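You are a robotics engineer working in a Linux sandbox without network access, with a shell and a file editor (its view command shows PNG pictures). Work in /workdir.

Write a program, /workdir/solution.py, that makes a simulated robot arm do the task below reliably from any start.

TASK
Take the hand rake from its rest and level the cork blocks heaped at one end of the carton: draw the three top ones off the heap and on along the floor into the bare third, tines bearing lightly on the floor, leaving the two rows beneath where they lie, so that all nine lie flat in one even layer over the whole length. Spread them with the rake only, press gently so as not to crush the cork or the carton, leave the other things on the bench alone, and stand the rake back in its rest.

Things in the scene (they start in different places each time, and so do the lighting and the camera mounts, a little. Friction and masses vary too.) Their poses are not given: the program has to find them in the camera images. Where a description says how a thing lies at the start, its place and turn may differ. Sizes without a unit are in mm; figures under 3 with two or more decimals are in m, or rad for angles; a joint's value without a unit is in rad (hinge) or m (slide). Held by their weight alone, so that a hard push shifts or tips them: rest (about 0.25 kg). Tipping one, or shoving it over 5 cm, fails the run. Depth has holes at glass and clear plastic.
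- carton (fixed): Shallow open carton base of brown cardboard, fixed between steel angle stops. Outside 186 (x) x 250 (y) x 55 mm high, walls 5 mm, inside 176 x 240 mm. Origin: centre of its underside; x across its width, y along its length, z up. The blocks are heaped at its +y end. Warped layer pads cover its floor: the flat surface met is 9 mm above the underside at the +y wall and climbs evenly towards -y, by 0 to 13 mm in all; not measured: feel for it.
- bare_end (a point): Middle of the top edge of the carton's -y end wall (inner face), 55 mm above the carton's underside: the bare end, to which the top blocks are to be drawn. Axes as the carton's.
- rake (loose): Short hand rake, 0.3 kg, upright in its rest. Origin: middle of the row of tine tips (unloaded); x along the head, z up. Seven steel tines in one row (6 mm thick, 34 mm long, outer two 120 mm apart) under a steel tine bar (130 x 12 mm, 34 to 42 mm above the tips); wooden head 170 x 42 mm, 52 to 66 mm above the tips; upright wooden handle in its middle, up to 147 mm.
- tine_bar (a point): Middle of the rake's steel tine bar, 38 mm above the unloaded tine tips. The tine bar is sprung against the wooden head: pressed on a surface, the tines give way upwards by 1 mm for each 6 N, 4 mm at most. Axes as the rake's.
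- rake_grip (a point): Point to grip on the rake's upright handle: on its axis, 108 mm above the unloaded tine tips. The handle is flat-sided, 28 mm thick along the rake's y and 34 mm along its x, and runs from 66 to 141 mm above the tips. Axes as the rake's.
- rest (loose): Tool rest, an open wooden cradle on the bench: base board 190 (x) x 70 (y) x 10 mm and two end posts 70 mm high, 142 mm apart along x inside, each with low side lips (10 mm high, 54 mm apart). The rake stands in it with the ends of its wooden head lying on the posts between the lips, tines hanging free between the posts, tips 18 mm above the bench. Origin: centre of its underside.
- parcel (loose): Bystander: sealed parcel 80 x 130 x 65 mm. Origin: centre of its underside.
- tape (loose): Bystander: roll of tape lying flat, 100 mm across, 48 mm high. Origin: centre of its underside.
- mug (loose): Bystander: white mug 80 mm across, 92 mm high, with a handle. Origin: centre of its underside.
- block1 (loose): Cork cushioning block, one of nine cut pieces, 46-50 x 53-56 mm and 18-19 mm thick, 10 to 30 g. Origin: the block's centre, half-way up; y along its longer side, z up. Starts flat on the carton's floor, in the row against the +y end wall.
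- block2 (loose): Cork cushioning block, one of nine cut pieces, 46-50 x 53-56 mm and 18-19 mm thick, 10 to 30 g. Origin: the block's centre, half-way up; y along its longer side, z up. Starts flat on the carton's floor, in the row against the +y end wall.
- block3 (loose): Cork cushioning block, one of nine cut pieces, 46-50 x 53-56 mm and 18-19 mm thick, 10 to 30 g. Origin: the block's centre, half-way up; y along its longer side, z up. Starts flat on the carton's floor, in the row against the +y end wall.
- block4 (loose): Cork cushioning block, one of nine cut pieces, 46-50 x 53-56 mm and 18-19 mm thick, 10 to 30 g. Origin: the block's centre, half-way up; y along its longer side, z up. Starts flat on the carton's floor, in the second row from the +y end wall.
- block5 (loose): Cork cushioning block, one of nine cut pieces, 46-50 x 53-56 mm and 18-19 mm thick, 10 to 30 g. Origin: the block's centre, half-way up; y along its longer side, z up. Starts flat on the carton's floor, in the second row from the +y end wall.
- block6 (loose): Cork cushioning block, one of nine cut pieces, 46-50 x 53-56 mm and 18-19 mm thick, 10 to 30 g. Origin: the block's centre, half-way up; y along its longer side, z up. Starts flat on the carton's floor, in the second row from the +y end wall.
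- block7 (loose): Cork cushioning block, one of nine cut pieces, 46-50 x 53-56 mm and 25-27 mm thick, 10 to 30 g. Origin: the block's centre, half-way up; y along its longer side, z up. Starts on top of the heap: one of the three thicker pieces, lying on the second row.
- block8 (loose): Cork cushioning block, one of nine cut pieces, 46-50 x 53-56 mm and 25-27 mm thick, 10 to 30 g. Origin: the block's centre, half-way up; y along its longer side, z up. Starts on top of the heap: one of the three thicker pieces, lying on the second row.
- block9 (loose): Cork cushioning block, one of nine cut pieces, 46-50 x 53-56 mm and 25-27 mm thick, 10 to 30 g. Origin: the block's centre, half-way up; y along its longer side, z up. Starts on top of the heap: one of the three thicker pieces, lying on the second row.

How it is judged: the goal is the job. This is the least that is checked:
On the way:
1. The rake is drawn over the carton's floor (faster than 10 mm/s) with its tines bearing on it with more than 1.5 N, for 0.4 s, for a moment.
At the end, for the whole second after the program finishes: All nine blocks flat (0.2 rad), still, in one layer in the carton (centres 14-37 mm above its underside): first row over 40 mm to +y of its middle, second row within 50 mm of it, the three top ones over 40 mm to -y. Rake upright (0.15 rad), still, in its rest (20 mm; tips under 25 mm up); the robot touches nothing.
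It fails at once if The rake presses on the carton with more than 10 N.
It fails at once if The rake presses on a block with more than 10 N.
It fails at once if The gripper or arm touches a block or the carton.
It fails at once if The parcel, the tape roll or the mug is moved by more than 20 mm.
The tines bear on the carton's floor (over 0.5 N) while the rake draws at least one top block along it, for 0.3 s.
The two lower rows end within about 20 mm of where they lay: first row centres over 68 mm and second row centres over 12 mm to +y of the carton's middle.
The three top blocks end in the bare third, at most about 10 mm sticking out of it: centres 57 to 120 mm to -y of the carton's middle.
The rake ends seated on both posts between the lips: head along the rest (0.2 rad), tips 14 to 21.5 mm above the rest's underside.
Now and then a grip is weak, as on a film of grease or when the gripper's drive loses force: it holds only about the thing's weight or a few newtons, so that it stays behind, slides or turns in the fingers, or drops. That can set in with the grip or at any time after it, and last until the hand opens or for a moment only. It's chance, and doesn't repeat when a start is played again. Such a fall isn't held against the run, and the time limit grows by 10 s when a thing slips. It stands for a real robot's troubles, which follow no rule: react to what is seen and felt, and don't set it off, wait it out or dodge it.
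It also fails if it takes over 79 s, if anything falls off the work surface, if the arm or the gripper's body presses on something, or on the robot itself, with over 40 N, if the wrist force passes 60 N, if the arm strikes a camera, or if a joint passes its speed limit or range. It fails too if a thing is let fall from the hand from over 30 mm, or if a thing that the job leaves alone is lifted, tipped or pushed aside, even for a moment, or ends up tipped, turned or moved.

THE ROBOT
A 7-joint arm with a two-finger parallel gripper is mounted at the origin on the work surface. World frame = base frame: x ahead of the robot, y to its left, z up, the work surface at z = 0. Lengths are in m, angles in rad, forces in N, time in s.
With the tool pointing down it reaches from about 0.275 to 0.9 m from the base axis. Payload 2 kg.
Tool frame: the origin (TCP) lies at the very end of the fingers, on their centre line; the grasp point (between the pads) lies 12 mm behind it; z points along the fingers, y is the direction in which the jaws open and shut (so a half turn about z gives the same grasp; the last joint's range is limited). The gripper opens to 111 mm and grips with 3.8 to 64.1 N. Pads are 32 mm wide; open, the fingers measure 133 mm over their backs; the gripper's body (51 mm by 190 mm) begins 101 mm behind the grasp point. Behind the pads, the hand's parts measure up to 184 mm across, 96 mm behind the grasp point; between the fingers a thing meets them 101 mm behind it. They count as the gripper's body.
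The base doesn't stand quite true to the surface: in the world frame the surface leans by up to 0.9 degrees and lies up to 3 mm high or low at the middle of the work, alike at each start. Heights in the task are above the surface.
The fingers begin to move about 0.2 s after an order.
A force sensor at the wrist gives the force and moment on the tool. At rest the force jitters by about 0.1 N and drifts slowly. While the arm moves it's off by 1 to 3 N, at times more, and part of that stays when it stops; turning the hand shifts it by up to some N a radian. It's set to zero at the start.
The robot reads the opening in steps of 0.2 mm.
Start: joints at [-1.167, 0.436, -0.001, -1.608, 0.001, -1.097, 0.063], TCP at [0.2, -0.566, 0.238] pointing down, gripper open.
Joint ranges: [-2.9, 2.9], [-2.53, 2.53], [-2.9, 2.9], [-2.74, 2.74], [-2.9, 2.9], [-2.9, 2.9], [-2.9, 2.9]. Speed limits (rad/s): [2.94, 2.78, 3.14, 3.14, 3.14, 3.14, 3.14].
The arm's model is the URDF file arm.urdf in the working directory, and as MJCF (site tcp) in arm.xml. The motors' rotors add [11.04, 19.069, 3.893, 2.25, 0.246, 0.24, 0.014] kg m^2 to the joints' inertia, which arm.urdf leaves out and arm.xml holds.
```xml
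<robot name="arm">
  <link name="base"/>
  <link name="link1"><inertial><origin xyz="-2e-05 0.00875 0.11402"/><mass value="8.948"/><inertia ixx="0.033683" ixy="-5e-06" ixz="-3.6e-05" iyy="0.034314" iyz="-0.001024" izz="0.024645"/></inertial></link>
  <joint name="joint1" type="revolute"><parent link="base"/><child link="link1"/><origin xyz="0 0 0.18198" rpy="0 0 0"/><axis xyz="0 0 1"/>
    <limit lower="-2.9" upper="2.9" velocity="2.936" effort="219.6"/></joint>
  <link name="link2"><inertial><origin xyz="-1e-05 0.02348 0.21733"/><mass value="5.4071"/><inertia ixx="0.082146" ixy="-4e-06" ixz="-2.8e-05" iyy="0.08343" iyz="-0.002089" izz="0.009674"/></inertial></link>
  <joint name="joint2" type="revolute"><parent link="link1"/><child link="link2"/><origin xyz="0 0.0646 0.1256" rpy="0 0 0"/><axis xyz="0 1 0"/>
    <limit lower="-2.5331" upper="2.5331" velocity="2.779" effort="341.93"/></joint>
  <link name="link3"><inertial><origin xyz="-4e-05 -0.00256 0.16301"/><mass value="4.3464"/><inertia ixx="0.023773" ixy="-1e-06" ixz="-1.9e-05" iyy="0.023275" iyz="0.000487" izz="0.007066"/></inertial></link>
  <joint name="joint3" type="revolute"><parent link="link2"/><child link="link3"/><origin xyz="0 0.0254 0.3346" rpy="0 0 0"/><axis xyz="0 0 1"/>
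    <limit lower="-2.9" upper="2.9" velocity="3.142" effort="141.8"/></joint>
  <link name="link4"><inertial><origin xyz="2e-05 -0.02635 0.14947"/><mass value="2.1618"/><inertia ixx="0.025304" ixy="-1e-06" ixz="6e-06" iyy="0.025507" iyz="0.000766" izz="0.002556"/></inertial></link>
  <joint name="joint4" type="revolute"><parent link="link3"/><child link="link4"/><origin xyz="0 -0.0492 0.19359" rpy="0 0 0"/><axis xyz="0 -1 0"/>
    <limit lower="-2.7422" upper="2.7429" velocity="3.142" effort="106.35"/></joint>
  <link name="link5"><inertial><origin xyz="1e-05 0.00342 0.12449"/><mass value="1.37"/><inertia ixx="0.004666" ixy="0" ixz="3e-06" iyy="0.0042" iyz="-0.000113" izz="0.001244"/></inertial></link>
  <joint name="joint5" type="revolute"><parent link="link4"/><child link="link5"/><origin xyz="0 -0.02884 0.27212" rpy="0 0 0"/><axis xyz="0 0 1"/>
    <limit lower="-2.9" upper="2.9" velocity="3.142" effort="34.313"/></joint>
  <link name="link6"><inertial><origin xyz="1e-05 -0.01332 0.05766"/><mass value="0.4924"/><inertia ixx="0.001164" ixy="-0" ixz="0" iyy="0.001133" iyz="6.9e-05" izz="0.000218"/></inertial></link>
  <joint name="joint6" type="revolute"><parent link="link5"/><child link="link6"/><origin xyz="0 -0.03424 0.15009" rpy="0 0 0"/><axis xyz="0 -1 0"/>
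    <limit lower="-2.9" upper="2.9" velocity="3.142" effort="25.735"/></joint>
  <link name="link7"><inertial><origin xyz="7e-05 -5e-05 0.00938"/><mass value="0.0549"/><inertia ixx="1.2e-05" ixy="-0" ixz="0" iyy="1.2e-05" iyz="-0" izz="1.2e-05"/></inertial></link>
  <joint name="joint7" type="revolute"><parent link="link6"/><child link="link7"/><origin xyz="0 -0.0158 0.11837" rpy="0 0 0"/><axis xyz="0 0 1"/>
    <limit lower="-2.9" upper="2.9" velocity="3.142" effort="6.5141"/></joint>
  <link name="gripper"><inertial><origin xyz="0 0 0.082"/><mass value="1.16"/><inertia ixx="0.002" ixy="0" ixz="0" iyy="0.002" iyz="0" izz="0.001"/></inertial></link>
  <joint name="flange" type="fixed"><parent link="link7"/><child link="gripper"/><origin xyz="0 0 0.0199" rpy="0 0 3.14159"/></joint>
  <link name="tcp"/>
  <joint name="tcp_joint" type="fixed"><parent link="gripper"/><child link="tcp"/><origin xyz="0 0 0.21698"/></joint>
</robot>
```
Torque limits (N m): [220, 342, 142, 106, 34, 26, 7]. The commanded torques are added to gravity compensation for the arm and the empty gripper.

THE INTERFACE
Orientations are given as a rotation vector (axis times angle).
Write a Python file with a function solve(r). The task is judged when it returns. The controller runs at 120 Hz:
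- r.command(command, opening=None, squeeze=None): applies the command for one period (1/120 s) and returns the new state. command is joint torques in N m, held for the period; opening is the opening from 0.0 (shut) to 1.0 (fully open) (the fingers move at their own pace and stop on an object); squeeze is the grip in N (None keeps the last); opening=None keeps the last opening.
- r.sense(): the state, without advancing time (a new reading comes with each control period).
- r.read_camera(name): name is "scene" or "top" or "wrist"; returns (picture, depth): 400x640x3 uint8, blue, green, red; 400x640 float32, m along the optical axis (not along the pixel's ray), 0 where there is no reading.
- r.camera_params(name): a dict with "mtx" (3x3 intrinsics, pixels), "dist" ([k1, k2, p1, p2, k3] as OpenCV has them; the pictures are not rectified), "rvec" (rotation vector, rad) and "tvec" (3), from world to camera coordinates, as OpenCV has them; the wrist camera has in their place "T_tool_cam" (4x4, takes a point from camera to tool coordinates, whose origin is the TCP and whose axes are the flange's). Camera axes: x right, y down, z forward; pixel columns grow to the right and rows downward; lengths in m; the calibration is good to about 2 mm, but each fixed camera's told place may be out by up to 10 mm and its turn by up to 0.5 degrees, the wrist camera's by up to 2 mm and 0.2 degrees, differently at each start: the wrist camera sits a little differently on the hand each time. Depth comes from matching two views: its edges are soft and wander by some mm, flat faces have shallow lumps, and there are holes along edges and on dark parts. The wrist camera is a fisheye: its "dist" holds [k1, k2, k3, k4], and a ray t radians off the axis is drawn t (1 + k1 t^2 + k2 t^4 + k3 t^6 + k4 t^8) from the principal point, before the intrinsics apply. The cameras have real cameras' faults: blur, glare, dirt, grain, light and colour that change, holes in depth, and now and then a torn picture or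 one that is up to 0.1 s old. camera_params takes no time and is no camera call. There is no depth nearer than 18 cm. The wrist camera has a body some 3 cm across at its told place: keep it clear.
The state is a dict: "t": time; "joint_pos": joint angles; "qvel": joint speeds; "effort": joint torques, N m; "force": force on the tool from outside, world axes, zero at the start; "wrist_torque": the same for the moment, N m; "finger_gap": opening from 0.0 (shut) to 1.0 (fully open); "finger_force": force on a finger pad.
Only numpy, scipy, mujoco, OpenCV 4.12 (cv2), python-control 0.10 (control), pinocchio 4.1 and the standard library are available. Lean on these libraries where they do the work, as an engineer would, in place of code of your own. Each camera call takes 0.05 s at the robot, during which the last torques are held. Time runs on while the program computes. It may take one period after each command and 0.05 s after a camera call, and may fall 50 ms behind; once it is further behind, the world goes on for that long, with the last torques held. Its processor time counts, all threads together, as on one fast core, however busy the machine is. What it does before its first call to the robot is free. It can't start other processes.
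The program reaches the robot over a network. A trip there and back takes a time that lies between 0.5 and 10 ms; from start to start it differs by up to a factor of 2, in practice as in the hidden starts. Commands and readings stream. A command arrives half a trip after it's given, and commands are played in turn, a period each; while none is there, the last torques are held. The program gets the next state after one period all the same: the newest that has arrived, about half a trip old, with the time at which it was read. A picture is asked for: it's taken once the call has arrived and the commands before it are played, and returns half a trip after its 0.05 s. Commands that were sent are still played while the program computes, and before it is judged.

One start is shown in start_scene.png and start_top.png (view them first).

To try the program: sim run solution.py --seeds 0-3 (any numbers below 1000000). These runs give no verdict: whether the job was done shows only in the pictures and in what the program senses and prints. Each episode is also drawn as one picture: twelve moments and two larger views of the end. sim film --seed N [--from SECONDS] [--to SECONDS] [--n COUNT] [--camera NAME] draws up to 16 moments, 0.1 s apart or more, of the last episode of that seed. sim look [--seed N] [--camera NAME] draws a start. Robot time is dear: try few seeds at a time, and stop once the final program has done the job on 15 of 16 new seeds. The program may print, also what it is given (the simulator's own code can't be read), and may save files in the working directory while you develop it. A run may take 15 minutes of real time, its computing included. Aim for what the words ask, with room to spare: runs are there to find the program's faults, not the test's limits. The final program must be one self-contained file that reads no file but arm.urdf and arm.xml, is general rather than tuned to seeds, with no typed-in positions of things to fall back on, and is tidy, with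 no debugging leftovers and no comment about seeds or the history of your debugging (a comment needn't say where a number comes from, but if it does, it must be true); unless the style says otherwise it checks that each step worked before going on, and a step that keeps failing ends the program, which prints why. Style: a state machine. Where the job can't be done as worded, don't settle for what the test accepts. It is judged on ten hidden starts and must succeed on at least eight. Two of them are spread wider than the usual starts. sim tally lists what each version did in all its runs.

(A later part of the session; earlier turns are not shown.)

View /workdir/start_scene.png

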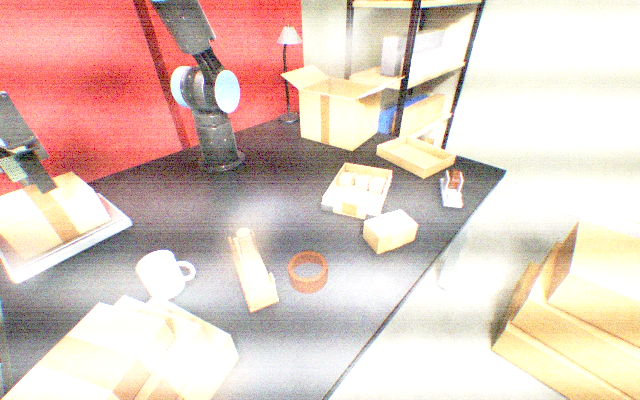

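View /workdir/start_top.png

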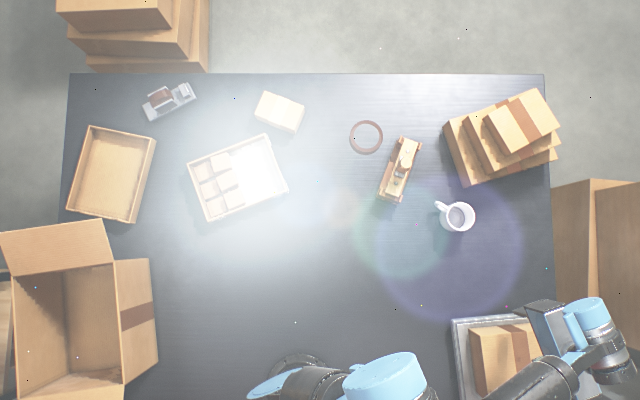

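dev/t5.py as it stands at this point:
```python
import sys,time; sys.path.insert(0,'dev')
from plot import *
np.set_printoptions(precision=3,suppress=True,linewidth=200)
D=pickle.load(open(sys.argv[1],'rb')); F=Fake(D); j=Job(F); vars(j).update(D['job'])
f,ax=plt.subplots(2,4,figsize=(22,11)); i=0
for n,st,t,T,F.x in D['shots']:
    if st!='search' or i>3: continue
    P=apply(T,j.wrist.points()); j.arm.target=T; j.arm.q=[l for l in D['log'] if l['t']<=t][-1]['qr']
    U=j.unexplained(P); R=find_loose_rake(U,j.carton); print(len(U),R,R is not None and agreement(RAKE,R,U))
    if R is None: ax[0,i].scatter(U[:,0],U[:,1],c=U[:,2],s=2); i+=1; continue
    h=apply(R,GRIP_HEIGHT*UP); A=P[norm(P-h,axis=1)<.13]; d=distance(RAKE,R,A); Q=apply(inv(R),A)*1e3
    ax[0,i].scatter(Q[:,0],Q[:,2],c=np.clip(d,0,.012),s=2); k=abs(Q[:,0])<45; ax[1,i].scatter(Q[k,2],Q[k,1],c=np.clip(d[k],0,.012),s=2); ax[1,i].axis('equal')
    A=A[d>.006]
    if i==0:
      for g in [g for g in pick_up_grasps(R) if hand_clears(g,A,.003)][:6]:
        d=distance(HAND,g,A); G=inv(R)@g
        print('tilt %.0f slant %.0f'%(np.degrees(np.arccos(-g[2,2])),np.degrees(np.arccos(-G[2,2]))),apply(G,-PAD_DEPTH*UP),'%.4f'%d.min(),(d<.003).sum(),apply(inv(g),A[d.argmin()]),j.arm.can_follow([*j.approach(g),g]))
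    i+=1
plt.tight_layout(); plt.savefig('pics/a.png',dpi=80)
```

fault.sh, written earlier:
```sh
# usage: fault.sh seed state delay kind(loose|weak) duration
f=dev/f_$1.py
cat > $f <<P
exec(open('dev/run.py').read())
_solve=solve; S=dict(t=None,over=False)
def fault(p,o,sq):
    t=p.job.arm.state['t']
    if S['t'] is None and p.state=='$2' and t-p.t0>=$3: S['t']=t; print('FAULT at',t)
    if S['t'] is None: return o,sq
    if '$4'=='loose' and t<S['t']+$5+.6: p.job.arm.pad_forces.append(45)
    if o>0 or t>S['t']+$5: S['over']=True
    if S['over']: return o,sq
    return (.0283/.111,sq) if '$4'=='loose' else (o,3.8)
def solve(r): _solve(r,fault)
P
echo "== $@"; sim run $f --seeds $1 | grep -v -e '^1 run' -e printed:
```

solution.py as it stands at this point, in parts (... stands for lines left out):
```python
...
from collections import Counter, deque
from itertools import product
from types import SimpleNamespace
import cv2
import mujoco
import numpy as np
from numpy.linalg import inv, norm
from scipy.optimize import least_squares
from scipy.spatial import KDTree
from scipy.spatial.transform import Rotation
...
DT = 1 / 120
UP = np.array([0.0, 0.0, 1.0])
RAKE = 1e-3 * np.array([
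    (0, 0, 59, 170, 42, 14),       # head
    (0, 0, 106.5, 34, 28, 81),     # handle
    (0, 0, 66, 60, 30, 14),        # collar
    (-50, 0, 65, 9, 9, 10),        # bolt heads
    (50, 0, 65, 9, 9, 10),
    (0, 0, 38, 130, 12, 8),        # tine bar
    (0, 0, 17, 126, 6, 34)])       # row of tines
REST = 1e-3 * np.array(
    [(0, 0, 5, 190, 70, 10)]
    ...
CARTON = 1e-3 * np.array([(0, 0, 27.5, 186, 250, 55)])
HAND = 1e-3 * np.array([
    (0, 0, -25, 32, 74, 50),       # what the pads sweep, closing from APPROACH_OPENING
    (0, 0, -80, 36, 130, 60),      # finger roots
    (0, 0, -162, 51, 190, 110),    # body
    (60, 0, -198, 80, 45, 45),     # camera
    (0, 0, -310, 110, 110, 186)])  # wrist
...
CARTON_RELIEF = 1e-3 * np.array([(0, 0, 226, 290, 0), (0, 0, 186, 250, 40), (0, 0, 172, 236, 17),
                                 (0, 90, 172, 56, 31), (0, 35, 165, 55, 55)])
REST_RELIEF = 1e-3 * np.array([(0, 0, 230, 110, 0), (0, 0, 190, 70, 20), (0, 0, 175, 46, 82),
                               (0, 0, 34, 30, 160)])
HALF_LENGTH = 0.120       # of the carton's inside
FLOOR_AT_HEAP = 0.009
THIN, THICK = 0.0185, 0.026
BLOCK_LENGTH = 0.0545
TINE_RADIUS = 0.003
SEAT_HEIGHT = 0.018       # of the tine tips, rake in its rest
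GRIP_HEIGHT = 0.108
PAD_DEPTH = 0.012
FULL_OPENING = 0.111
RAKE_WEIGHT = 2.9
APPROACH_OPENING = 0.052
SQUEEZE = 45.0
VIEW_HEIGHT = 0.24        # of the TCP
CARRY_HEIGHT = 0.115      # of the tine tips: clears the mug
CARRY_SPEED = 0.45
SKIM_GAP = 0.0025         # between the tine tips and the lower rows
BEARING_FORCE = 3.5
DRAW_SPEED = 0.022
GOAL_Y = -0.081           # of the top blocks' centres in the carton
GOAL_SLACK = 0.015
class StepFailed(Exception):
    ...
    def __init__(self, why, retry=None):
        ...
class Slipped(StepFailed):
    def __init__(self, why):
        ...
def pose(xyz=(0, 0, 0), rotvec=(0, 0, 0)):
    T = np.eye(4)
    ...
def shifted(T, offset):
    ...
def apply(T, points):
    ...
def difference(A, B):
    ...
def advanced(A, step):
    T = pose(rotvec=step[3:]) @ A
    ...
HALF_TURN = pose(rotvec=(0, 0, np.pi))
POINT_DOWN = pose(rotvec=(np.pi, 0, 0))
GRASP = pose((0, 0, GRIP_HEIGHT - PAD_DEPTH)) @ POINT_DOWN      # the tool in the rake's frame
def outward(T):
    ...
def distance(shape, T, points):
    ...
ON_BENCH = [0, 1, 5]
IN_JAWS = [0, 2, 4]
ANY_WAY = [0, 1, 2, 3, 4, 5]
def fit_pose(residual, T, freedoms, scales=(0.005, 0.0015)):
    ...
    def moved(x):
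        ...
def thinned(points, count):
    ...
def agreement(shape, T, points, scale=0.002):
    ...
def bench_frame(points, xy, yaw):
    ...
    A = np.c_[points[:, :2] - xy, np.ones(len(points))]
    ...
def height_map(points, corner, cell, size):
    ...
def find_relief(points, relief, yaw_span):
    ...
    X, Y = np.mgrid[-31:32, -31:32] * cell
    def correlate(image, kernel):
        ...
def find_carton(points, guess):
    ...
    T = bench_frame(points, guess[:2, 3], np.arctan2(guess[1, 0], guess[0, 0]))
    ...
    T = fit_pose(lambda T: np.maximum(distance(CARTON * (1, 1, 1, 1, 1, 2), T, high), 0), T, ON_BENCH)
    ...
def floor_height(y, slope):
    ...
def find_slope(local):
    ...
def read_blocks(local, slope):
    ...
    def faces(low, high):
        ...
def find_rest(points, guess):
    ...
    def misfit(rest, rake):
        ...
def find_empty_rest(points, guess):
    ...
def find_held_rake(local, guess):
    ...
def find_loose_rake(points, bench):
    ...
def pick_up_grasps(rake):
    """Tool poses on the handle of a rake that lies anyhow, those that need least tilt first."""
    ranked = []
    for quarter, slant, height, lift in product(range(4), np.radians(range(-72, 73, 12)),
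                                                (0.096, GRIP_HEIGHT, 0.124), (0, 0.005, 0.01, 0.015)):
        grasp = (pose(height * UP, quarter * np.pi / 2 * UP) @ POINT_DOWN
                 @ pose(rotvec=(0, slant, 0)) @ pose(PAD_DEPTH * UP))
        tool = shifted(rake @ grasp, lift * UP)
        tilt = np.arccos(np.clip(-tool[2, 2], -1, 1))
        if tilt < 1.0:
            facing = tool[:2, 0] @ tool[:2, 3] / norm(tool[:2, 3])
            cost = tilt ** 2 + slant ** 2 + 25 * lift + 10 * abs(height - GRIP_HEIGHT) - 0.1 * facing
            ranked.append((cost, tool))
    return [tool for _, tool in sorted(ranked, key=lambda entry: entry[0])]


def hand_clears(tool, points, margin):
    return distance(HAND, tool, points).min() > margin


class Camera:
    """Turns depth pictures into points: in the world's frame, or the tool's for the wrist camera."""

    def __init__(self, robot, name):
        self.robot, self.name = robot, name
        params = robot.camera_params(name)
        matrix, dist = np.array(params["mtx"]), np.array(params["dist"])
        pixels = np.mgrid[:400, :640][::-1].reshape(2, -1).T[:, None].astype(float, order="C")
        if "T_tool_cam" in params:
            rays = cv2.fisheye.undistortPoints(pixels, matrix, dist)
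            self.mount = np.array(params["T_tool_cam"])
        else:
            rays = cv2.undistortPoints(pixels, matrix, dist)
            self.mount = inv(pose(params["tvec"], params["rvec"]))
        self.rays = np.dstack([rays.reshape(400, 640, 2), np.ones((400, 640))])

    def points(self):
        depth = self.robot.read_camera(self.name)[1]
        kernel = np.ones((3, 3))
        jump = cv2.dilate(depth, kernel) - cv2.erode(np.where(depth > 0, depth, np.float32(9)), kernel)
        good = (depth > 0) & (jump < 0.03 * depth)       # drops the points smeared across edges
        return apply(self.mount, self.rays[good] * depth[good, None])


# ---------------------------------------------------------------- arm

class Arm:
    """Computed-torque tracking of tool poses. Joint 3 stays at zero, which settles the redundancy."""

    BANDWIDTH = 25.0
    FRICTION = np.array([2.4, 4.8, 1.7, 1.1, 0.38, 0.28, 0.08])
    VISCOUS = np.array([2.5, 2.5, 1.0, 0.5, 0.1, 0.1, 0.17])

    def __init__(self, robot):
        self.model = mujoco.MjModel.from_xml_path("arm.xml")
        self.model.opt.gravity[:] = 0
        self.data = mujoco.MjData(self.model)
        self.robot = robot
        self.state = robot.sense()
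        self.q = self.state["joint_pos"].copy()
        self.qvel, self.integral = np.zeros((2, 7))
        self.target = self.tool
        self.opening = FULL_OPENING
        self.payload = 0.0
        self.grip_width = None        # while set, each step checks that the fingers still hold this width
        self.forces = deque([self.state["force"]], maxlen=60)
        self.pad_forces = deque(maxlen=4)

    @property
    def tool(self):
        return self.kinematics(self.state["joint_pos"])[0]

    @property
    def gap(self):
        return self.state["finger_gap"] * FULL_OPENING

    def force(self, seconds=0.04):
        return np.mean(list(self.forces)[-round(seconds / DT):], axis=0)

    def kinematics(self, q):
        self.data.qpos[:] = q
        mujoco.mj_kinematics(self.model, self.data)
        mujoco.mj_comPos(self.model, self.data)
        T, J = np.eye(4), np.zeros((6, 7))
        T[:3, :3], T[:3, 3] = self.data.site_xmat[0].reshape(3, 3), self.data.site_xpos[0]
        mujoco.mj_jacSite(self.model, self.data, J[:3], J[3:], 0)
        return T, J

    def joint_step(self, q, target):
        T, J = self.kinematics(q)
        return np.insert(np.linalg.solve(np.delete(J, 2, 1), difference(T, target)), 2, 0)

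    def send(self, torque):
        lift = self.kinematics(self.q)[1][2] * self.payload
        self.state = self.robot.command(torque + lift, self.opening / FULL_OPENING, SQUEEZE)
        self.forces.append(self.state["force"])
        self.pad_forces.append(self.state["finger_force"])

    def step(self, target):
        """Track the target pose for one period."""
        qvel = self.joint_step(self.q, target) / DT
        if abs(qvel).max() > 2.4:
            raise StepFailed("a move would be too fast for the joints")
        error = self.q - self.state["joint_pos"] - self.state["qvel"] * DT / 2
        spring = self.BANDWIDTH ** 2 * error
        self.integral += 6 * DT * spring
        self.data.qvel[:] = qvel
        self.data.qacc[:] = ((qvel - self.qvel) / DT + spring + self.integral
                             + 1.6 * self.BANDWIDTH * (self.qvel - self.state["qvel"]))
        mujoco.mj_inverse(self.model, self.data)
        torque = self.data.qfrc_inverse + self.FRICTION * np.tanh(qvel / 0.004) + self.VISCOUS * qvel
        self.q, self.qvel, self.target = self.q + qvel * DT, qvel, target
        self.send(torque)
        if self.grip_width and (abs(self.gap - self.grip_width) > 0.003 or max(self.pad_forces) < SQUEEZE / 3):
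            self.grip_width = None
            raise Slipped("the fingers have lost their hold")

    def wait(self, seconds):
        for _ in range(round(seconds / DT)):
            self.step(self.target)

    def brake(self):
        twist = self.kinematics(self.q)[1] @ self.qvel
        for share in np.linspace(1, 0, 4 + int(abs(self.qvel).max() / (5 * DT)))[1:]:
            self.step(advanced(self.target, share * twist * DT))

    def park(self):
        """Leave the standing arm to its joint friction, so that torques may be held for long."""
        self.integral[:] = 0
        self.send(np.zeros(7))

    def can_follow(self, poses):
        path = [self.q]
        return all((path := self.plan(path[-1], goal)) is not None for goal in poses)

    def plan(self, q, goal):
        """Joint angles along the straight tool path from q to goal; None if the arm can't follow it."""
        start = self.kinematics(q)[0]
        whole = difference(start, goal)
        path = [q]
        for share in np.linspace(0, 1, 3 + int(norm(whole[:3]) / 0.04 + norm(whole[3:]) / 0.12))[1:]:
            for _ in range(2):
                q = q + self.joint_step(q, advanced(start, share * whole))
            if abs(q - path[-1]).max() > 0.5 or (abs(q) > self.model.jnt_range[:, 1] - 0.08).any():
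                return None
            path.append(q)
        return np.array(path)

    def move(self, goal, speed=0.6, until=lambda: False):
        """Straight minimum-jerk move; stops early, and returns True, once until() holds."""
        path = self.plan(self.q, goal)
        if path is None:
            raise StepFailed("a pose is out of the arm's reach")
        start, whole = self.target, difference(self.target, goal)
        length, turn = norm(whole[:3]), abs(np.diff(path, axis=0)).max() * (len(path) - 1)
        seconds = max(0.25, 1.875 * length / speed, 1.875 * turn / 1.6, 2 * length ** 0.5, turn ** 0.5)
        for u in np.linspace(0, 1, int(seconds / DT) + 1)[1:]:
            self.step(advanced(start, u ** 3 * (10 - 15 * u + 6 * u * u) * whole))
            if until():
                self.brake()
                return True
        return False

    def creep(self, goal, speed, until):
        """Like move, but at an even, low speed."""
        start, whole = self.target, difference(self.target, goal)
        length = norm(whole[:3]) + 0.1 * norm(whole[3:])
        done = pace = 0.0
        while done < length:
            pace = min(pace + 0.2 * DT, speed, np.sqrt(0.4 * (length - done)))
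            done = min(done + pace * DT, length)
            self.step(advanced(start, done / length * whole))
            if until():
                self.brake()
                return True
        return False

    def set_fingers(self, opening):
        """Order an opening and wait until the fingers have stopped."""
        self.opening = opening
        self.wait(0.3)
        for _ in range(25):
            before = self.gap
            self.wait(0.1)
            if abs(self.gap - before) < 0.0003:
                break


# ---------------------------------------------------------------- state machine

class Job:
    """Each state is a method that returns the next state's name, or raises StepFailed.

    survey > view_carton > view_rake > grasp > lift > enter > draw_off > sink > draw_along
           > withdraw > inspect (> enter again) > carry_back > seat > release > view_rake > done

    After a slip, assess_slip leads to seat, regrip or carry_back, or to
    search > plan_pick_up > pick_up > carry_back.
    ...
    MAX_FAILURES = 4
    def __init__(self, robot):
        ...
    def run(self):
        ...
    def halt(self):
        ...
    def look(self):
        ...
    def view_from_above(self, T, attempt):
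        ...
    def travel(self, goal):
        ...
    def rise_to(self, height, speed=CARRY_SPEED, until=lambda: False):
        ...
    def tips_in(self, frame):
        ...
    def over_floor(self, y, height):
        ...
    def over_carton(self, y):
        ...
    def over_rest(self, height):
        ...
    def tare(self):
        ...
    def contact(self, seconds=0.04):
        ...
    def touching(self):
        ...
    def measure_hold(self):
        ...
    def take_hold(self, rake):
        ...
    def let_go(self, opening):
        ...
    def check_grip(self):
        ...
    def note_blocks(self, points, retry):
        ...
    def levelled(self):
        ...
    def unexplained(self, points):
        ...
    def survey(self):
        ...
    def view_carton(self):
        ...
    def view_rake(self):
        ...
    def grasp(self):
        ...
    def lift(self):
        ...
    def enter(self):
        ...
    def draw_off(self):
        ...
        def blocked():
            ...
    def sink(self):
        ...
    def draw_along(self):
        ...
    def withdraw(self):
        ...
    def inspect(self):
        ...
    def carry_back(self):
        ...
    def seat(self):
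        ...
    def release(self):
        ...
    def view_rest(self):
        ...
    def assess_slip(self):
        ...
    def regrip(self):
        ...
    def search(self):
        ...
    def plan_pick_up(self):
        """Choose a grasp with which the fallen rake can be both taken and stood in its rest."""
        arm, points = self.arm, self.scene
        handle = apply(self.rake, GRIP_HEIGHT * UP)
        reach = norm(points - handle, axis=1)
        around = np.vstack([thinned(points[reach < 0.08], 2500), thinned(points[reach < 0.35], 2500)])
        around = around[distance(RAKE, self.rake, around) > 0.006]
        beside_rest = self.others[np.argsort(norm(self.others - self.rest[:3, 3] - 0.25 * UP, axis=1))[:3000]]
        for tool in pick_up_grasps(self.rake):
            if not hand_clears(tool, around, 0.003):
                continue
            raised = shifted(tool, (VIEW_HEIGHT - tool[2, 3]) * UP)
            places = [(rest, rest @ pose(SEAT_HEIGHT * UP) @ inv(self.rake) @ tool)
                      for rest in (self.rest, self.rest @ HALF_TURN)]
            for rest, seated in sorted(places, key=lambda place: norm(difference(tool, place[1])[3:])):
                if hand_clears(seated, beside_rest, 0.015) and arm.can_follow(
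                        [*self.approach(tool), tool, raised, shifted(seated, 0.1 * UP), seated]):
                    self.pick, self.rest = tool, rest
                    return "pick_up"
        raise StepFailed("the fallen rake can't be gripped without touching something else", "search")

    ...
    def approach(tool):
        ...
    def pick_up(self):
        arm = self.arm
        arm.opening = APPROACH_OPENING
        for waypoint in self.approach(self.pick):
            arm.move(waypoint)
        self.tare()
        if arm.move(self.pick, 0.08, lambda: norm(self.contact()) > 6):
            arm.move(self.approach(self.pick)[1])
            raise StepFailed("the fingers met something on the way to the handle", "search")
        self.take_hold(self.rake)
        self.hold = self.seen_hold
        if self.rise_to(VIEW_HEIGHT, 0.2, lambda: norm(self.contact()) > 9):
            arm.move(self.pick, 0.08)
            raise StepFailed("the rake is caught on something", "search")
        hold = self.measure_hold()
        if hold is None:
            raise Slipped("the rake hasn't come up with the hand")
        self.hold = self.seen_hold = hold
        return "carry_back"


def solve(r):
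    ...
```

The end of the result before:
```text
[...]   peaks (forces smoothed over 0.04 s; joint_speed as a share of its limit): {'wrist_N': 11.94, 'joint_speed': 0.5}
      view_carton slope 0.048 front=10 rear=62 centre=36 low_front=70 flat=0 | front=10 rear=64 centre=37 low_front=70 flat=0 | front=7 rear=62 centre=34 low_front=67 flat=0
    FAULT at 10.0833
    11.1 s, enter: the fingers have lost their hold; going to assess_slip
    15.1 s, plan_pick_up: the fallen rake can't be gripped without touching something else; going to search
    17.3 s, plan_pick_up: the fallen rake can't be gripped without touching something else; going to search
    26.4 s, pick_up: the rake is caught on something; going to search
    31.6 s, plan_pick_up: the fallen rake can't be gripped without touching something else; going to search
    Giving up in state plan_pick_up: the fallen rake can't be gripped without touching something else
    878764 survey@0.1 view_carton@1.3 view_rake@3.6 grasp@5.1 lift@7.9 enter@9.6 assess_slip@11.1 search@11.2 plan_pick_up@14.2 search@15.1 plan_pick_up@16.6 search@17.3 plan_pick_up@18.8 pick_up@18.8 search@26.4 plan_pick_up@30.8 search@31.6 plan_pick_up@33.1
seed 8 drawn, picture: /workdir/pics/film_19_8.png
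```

```bash
cd /workdir; cp data/run_878764.pkl data/drop8b.pkl; python3 dev/t5.py data/drop8b.pkl; cp pics/a.png pics/c.png; python3 dev/plot.py last 11 32
```

View /workdir/pics/b.png

View /workdir/pics/a.png

View /workdir/pics/c.png

```text
5632 [[-0.916  0.021  0.4    0.478]
 [ 0.401  0.076  0.913 -0.192]
 [-0.012  0.997 -0.078  0.028]
 [ 0.     0.     0.     1.   ]] 0.7133417254350485
tilt 22 slant 72 [-0.     0.015  0.095] 0.0042 0 [ 0.019 -0.042 -0.046] True
tilt 22 slant 72 [-0.     0.015  0.095] 0.0042 0 [-0.019  0.042 -0.046] True
4299 [[-0.916  0.017  0.401  0.476]
 [ 0.401  0.073  0.913 -0.191]
 [-0.014  0.997 -0.074  0.028]
 [ 0.     0.     0.     1.   ]] 0.6734867008388812
3937 [[-0.914  0.015  0.405  0.476]
 [ 0.405  0.075  0.911 -0.19 ]
 [-0.017  0.997 -0.075  0.028]
 [ 0.     0.     0.     1.   ]] 0.6581560265852862
4499 [[-0.914  0.018  0.406  0.475]
 [ 0.406  0.076  0.911 -0.191]
 [-0.015  0.997 -0.077  0.028]
 [ 0.     0.     0.     1.   ]] 0.6347559540622641
```

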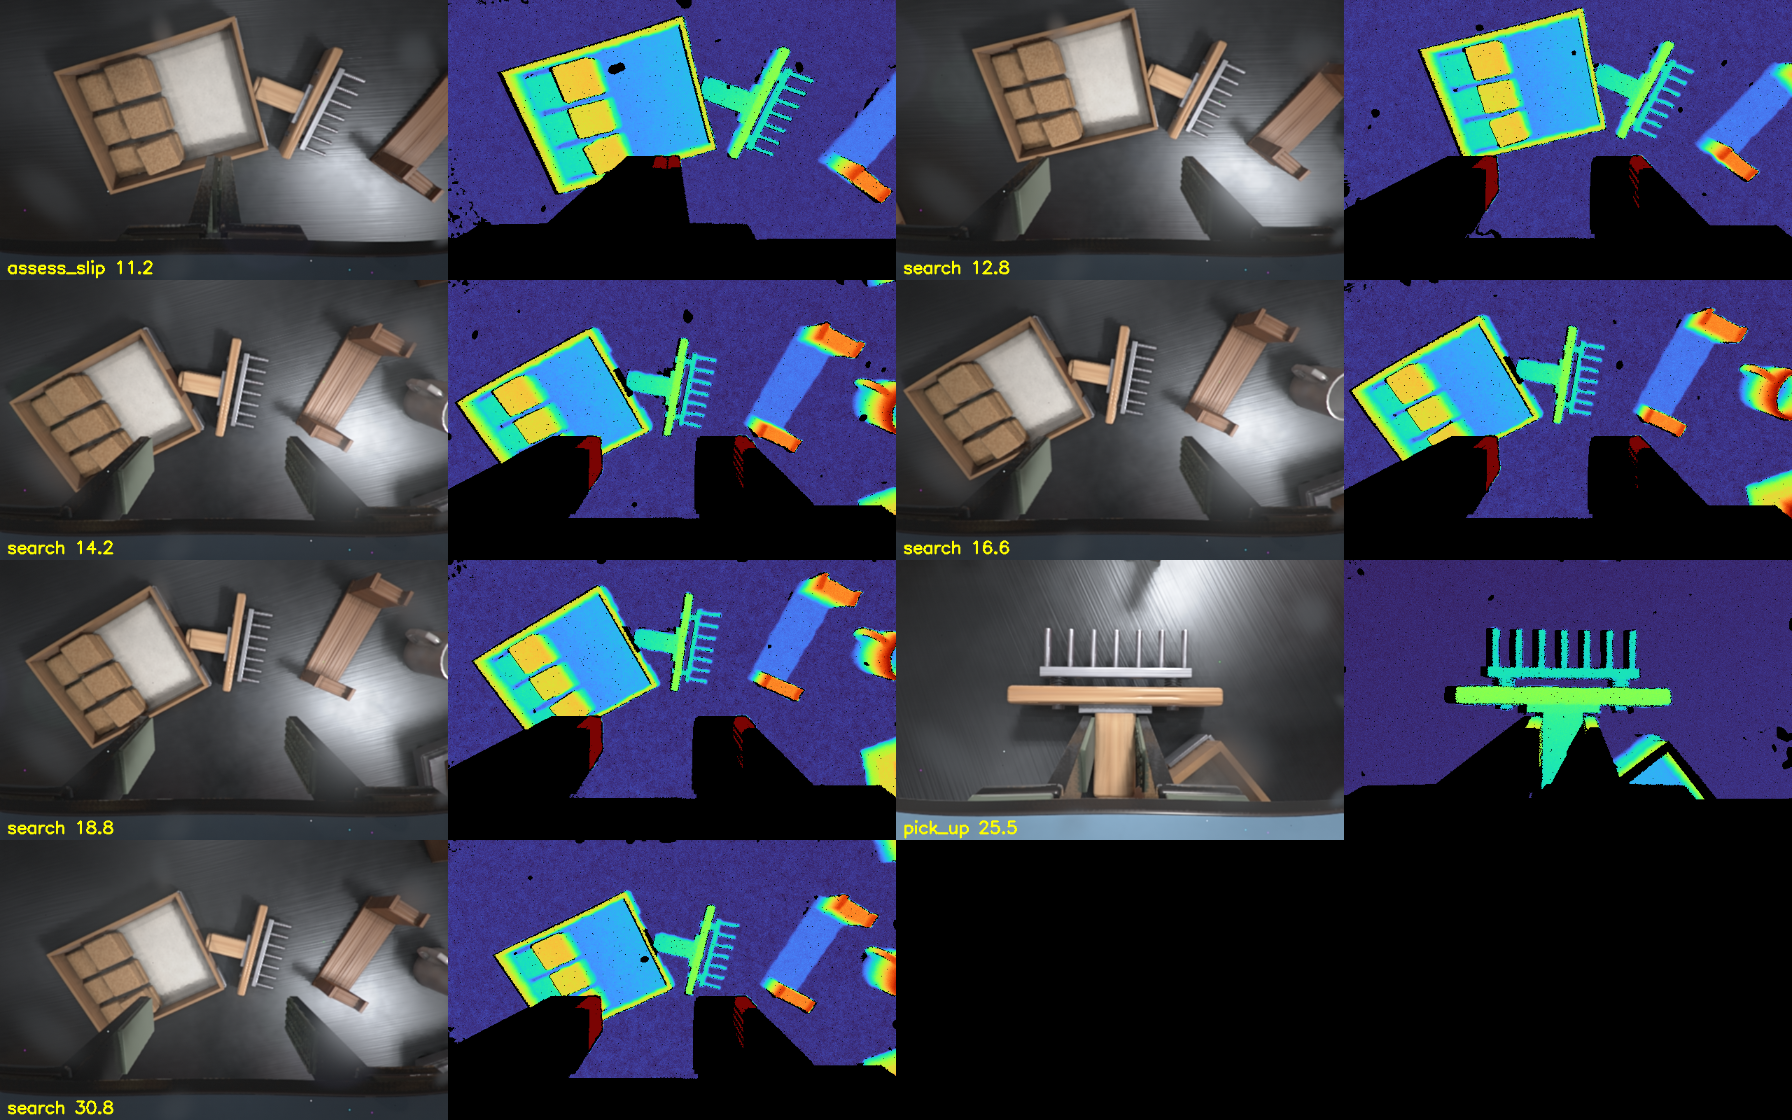

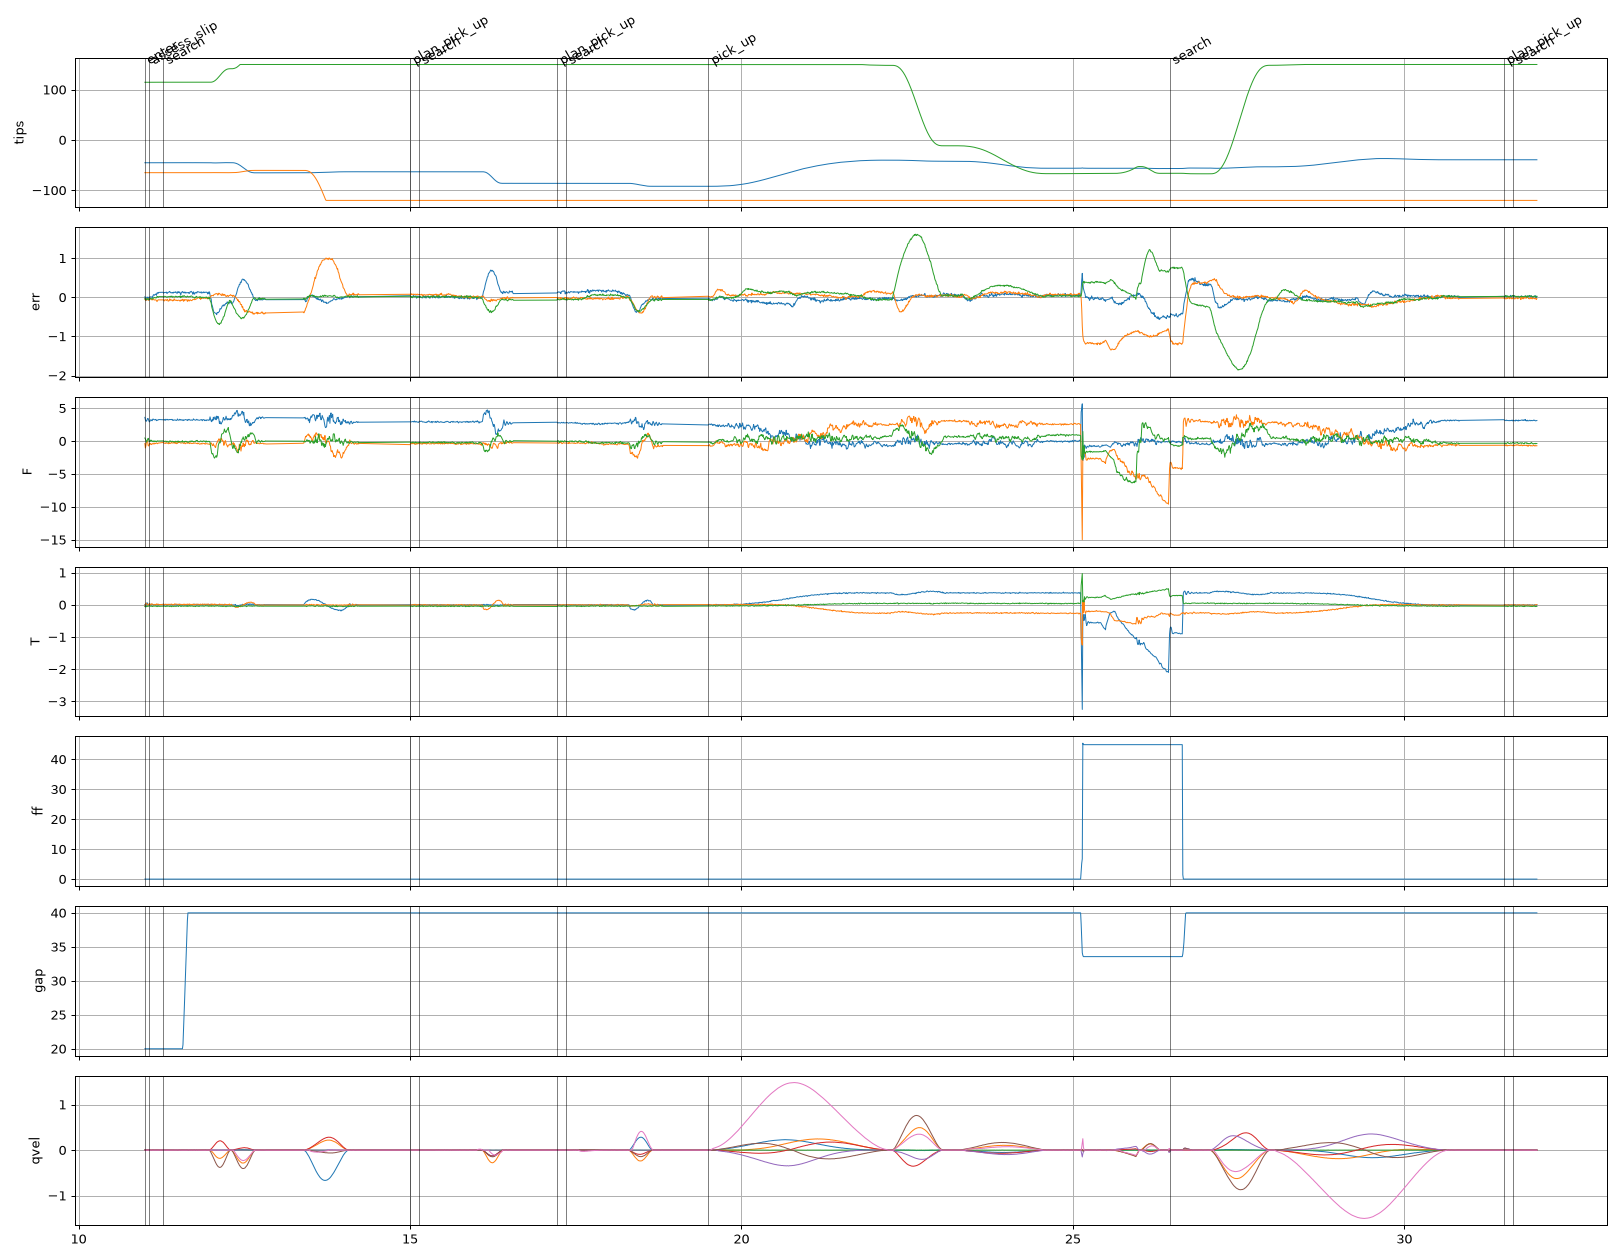

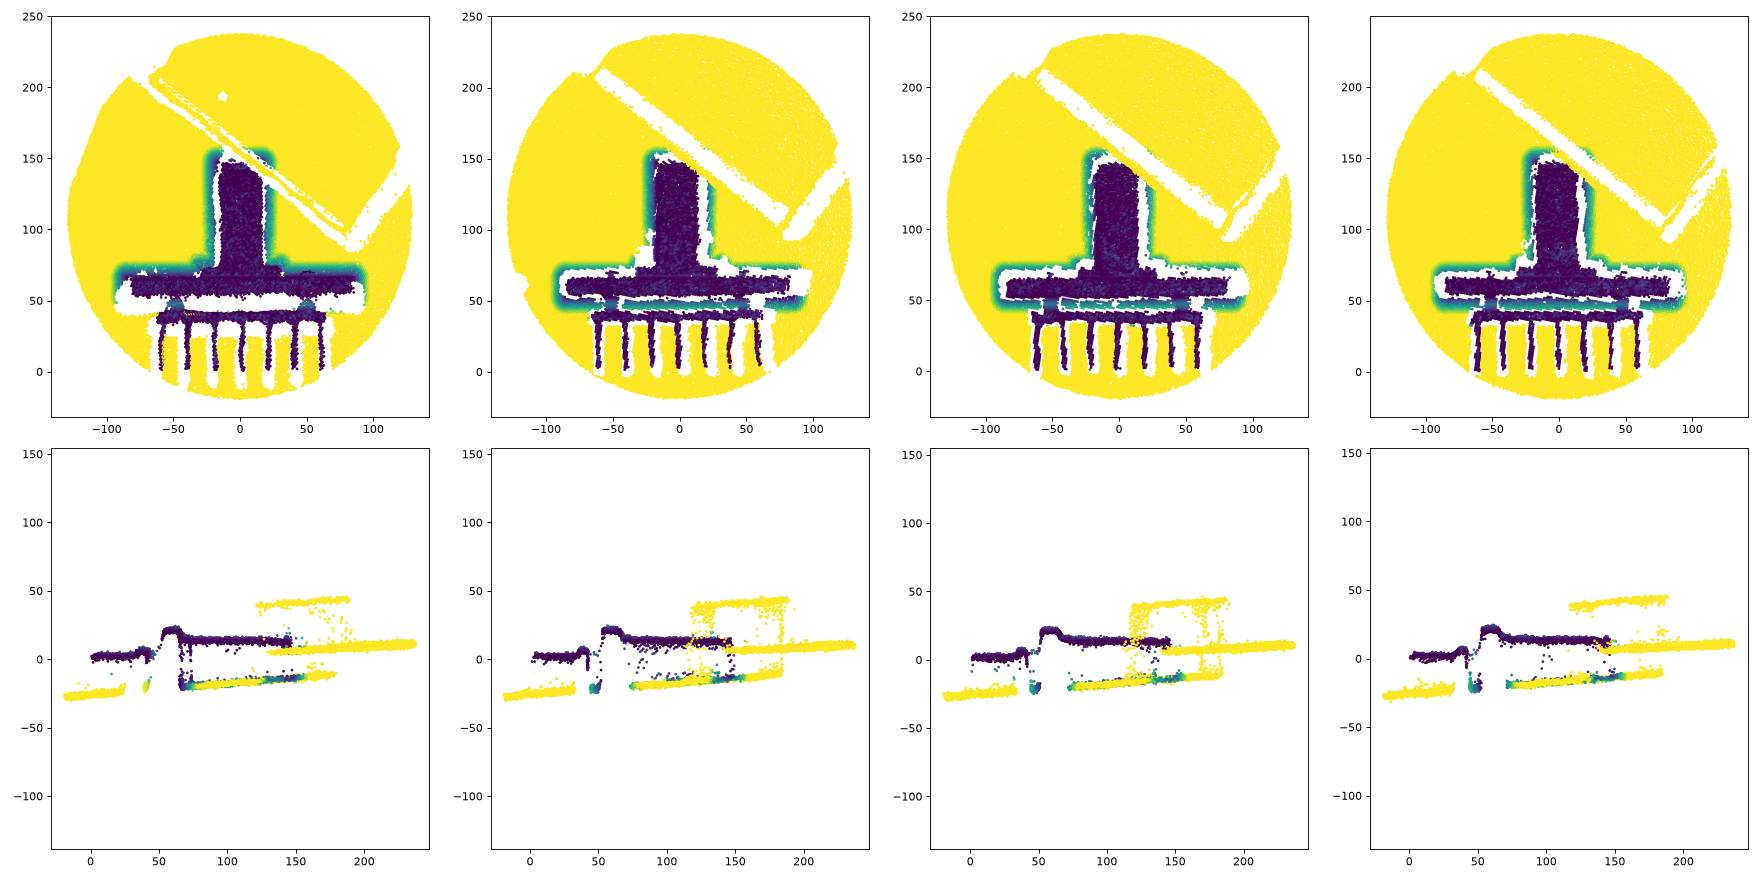

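```bash
cd /workdir; python3 - <<'E'
s=open('solution.py').read()
def rep(a,b):
    global s
    assert s.count(a)==1,a
    s=s.replace(a,b)
rep("range(-72, 73, 12)","range(-84, 85, 12)")
rep("(0.096, GRIP_HEIGHT, 0.124)","(0.095, GRIP_HEIGHT, 0.124)")
rep("""        for tool in pick_up_grasps(self.rake):
            if not""","""        for tool in pick_up_grasps(self.rake):
            left, right = distance(CARTON, self.carton, handle + np.outer((0.002, -0.002), tool[:3, 1]))
            if 0 < left < 0.1:       # closing must not press the rake against the carton
                tool = tool @ pose((0, np.copysign(0.002, left - right), 0))
            if not""")
rep("""        if self.rise_to(VIEW_HEIGHT, 0.2, lambda: norm(self.contact()) > 9):
            arm.move(self.pick, 0.08)
            raise StepFailed("the rake is caught on something", "search")
""","""        return "ease_up"

    def ease_up(self):
        \"\"\"Lift the fallen rake, giving way sideways to whatever it rubs on.\"\"\"
        arm = self.arm
        velocity = np.zeros(3)
        deadline = arm.state["t"] + 5
        while arm.target[2, 3] < self.pick[2, 3] + 0.06:
            if arm.state["t"] > deadline:
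                arm.brake()
                arm.creep(self.pick, 0.02, self.touching)
                raise StepFailed("the rake is caught on something", "search")
            force = self.contact()
            sideways = np.clip(0.003 * (force[:2] - np.clip(force[:2], -1, 1)), -0.015, 0.015)
            velocity += 0.08 * (np.r_[sideways, np.interp(norm(force), (4, 8), (0.05, 0))] - velocity)
            arm.step(shifted(arm.target, velocity * DT))
        arm.brake()
        self.rise_to(VIEW_HEIGHT)
""")
rep("pick_up > carry_back.","pick_up > ease_up > carry_back.")
open('solution.py','w').write(s)
E
bash dev/fault.sh 8 enter 0.5 loose 0.4; bash dev/fault.sh 10 carry_back 0.2 loose 0.4;  bash dev/fault.sh 11 enter 0.45 loose 0.4
```

```text
== 8 enter 0.5 loose 0.4
seed 8: stopped at 78.33 s: the program stopped with an error, or used up its computing time (78.33 s, 3.72 s of it while the program computed)
  peaks (forces smoothed over 0.04 s; joint_speed as a share of its limit): {'wrist_N': 5.05, 'joint_speed': 0.5}
    Traceback (most recent call last):
      File "/workdir/dev/f_8.py", line 11, in solve
        def solve(r): _solve(r,fault)
                      ~~~~~~^^^^^^^^^
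      File "<string>", line 29, in solve
    OSError: [Errno 27] File too large
      view_carton slope 0.048 front=10 rear=64 centre=37 low_front=70 flat=0 | front=10 rear=64 centre=37 low_front=70 flat=0 | front=7 rear=62 centre=34 low_front=67 flat=0
    8.9 s, lift: the rake has moved in the fingers; going to assess_slip
    FAULT at 16.2833
    17.2 s, enter: the fingers have lost their hold; going to assess_slip
    19.8 s, search: the fallen rake isn't seen; going to search
    22.5 s, plan_pick_up: the fallen rake can't be gripped without touching something else; going to search
    24.9 s, plan_pick_up: the fallen rake can't be gripped without touching something else; going to search
      view_carton slope 0.048 front=10 rear=62 centre=36 low_front=67 flat=0 | front=10 rear=64 centre=37 low_front=70 flat=0 | front=7 rear=62 centre=34 low_front=67 flat=0
      inspect slope 0.048 front=-104 rear=-56 centre=-80 low_front=9 flat=1 | front=-107 rear=-56 centre=-81 low_front=7 flat=1 | front=-107 rear=-56 centre=-81 low_front=7 flat=1
    Done: the blocks lie in one layer and the rake stands in its rest.
    878764 survey@0.1 view_carton@1.3 view_rake@3.6 grasp@5.1 lift@7.9 assess_slip@8.9 seat@9.1 release@9.2 view_rake@10.7 grasp@11.3 lift@14.1 enter@15.8 assess_slip@17.2 search@17.4 search@19.8 plan_pick_up@21.6 search@22.5 plan_pick_up@24.0 search@24.9 plan_pick_up@26.4 pick_up@26.4 ease_up@33.2 carry_back@35.6 seat@41.2 release@44.8 view_carton@46.5 view_rake@48.4 grasp@49.9 lift@52.7 enter@54.4 draw_off@59.2 sink@62.6 draw_along@64.5 withdraw@68.1 inspect@69.6 carry_back@70.8 seat@72.5 release@76.1 view_rake@77.7
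seed 8 drawn, picture: /workdir/pics/film_20_8.png
== 10 carry_back 0.2 loose 0.4
seed 10: ran (54.28 s, 2.49 s of it while the program computed)
  peaks (forces smoothed over 0.04 s; joint_speed as a share of its limit): {'wrist_N': 5.09, 'joint_speed': 0.51}
      view_carton slope 0.028 front=5 rear=56 centre=30 low_front=64 flat=0 | front=2 rear=56 centre=29 low_front=62 flat=0 | front=5 rear=59 centre=32 low_front=64 flat=0
      inspect slope 0.028 front=-104 rear=-56 centre=-80 low_front=7 flat=1 | front=-104 rear=-56 centre=-80 low_front=7 flat=1 | front=-104 rear=-53 centre=-78 low_front=7 flat=1
    FAULT at 25.6167
    26.4 s, carry_back: the fingers have lost their hold; going to assess_slip
      view_carton slope 0.028 front=-104 rear=-56 centre=-80 low_front=7 flat=1 | front=-104 rear=-56 centre=-80 low_front=7 flat=1 | front=-104 rear=-56 centre=-80 low_front=7 flat=1
    Done: the blocks lie in one layer and the rake stands in its rest.
    786385 survey@0.0 view_carton@1.3 view_rake@3.7 grasp@5.1 lift@7.9 enter@9.6 draw_off@14.1 sink@17.5 draw_along@19.5 withdraw@22.8 inspect@24.3 carry_back@25.4 assess_slip@26.4 search@26.6 plan_pick_up@30.0 pick_up@30.0 ease_up@36.5 carry_back@38.9 seat@44.0 release@47.0 view_carton@48.8 view_rake@51.1
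seed 10 drawn, picture: /workdir/pics/film_21_10.png
== 11 enter 0.45 loose 0.4
seed 11: ran (64.28 s, 1.66 s of it while the program computed)
  peaks (forces smoothed over 0.04 s; joint_speed as a share of its limit): {'wrist_N': 5.15, 'joint_speed': 0.51}
      view_carton slope 0.008 front=10 rear=64 centre=37 low_front=67 flat=0 | front=2 rear=56 centre=29 low_front=64 flat=0 | front=5 rear=56 centre=30 low_front=64 flat=0
    FAULT at 10.8167
    11.8 s, enter: the fingers have lost their hold; going to assess_slip
      inspect slope 0.008 front=-107 rear=-56 centre=-81 low_front=7 flat=1 | front=-109 rear=-56 centre=-82 low_front=7 flat=1 | front=-107 rear=-56 centre=-81 low_front=7 flat=1
    Done: the blocks lie in one layer and the rake stands in its rest.
    374817 survey@0.0 view_carton@1.3 view_rake@3.9 grasp@5.8 lift@8.6 enter@10.4 assess_slip@11.8 search@12.0 plan_pick_up@13.6 pick_up@13.6 ease_up@18.2 carry_back@20.6 seat@24.8 release@28.1 view_rake@29.7 grasp@33.0 lift@35.8 enter@37.5 draw_off@42.9 sink@46.5 draw_along@48.4 withdraw@51.8 inspect@53.4 carry_back@54.5 seat@56.9 release@60.5 view_rake@62.0
seed 11 drawn, picture: /workdir/pics/film_22_11.png
```

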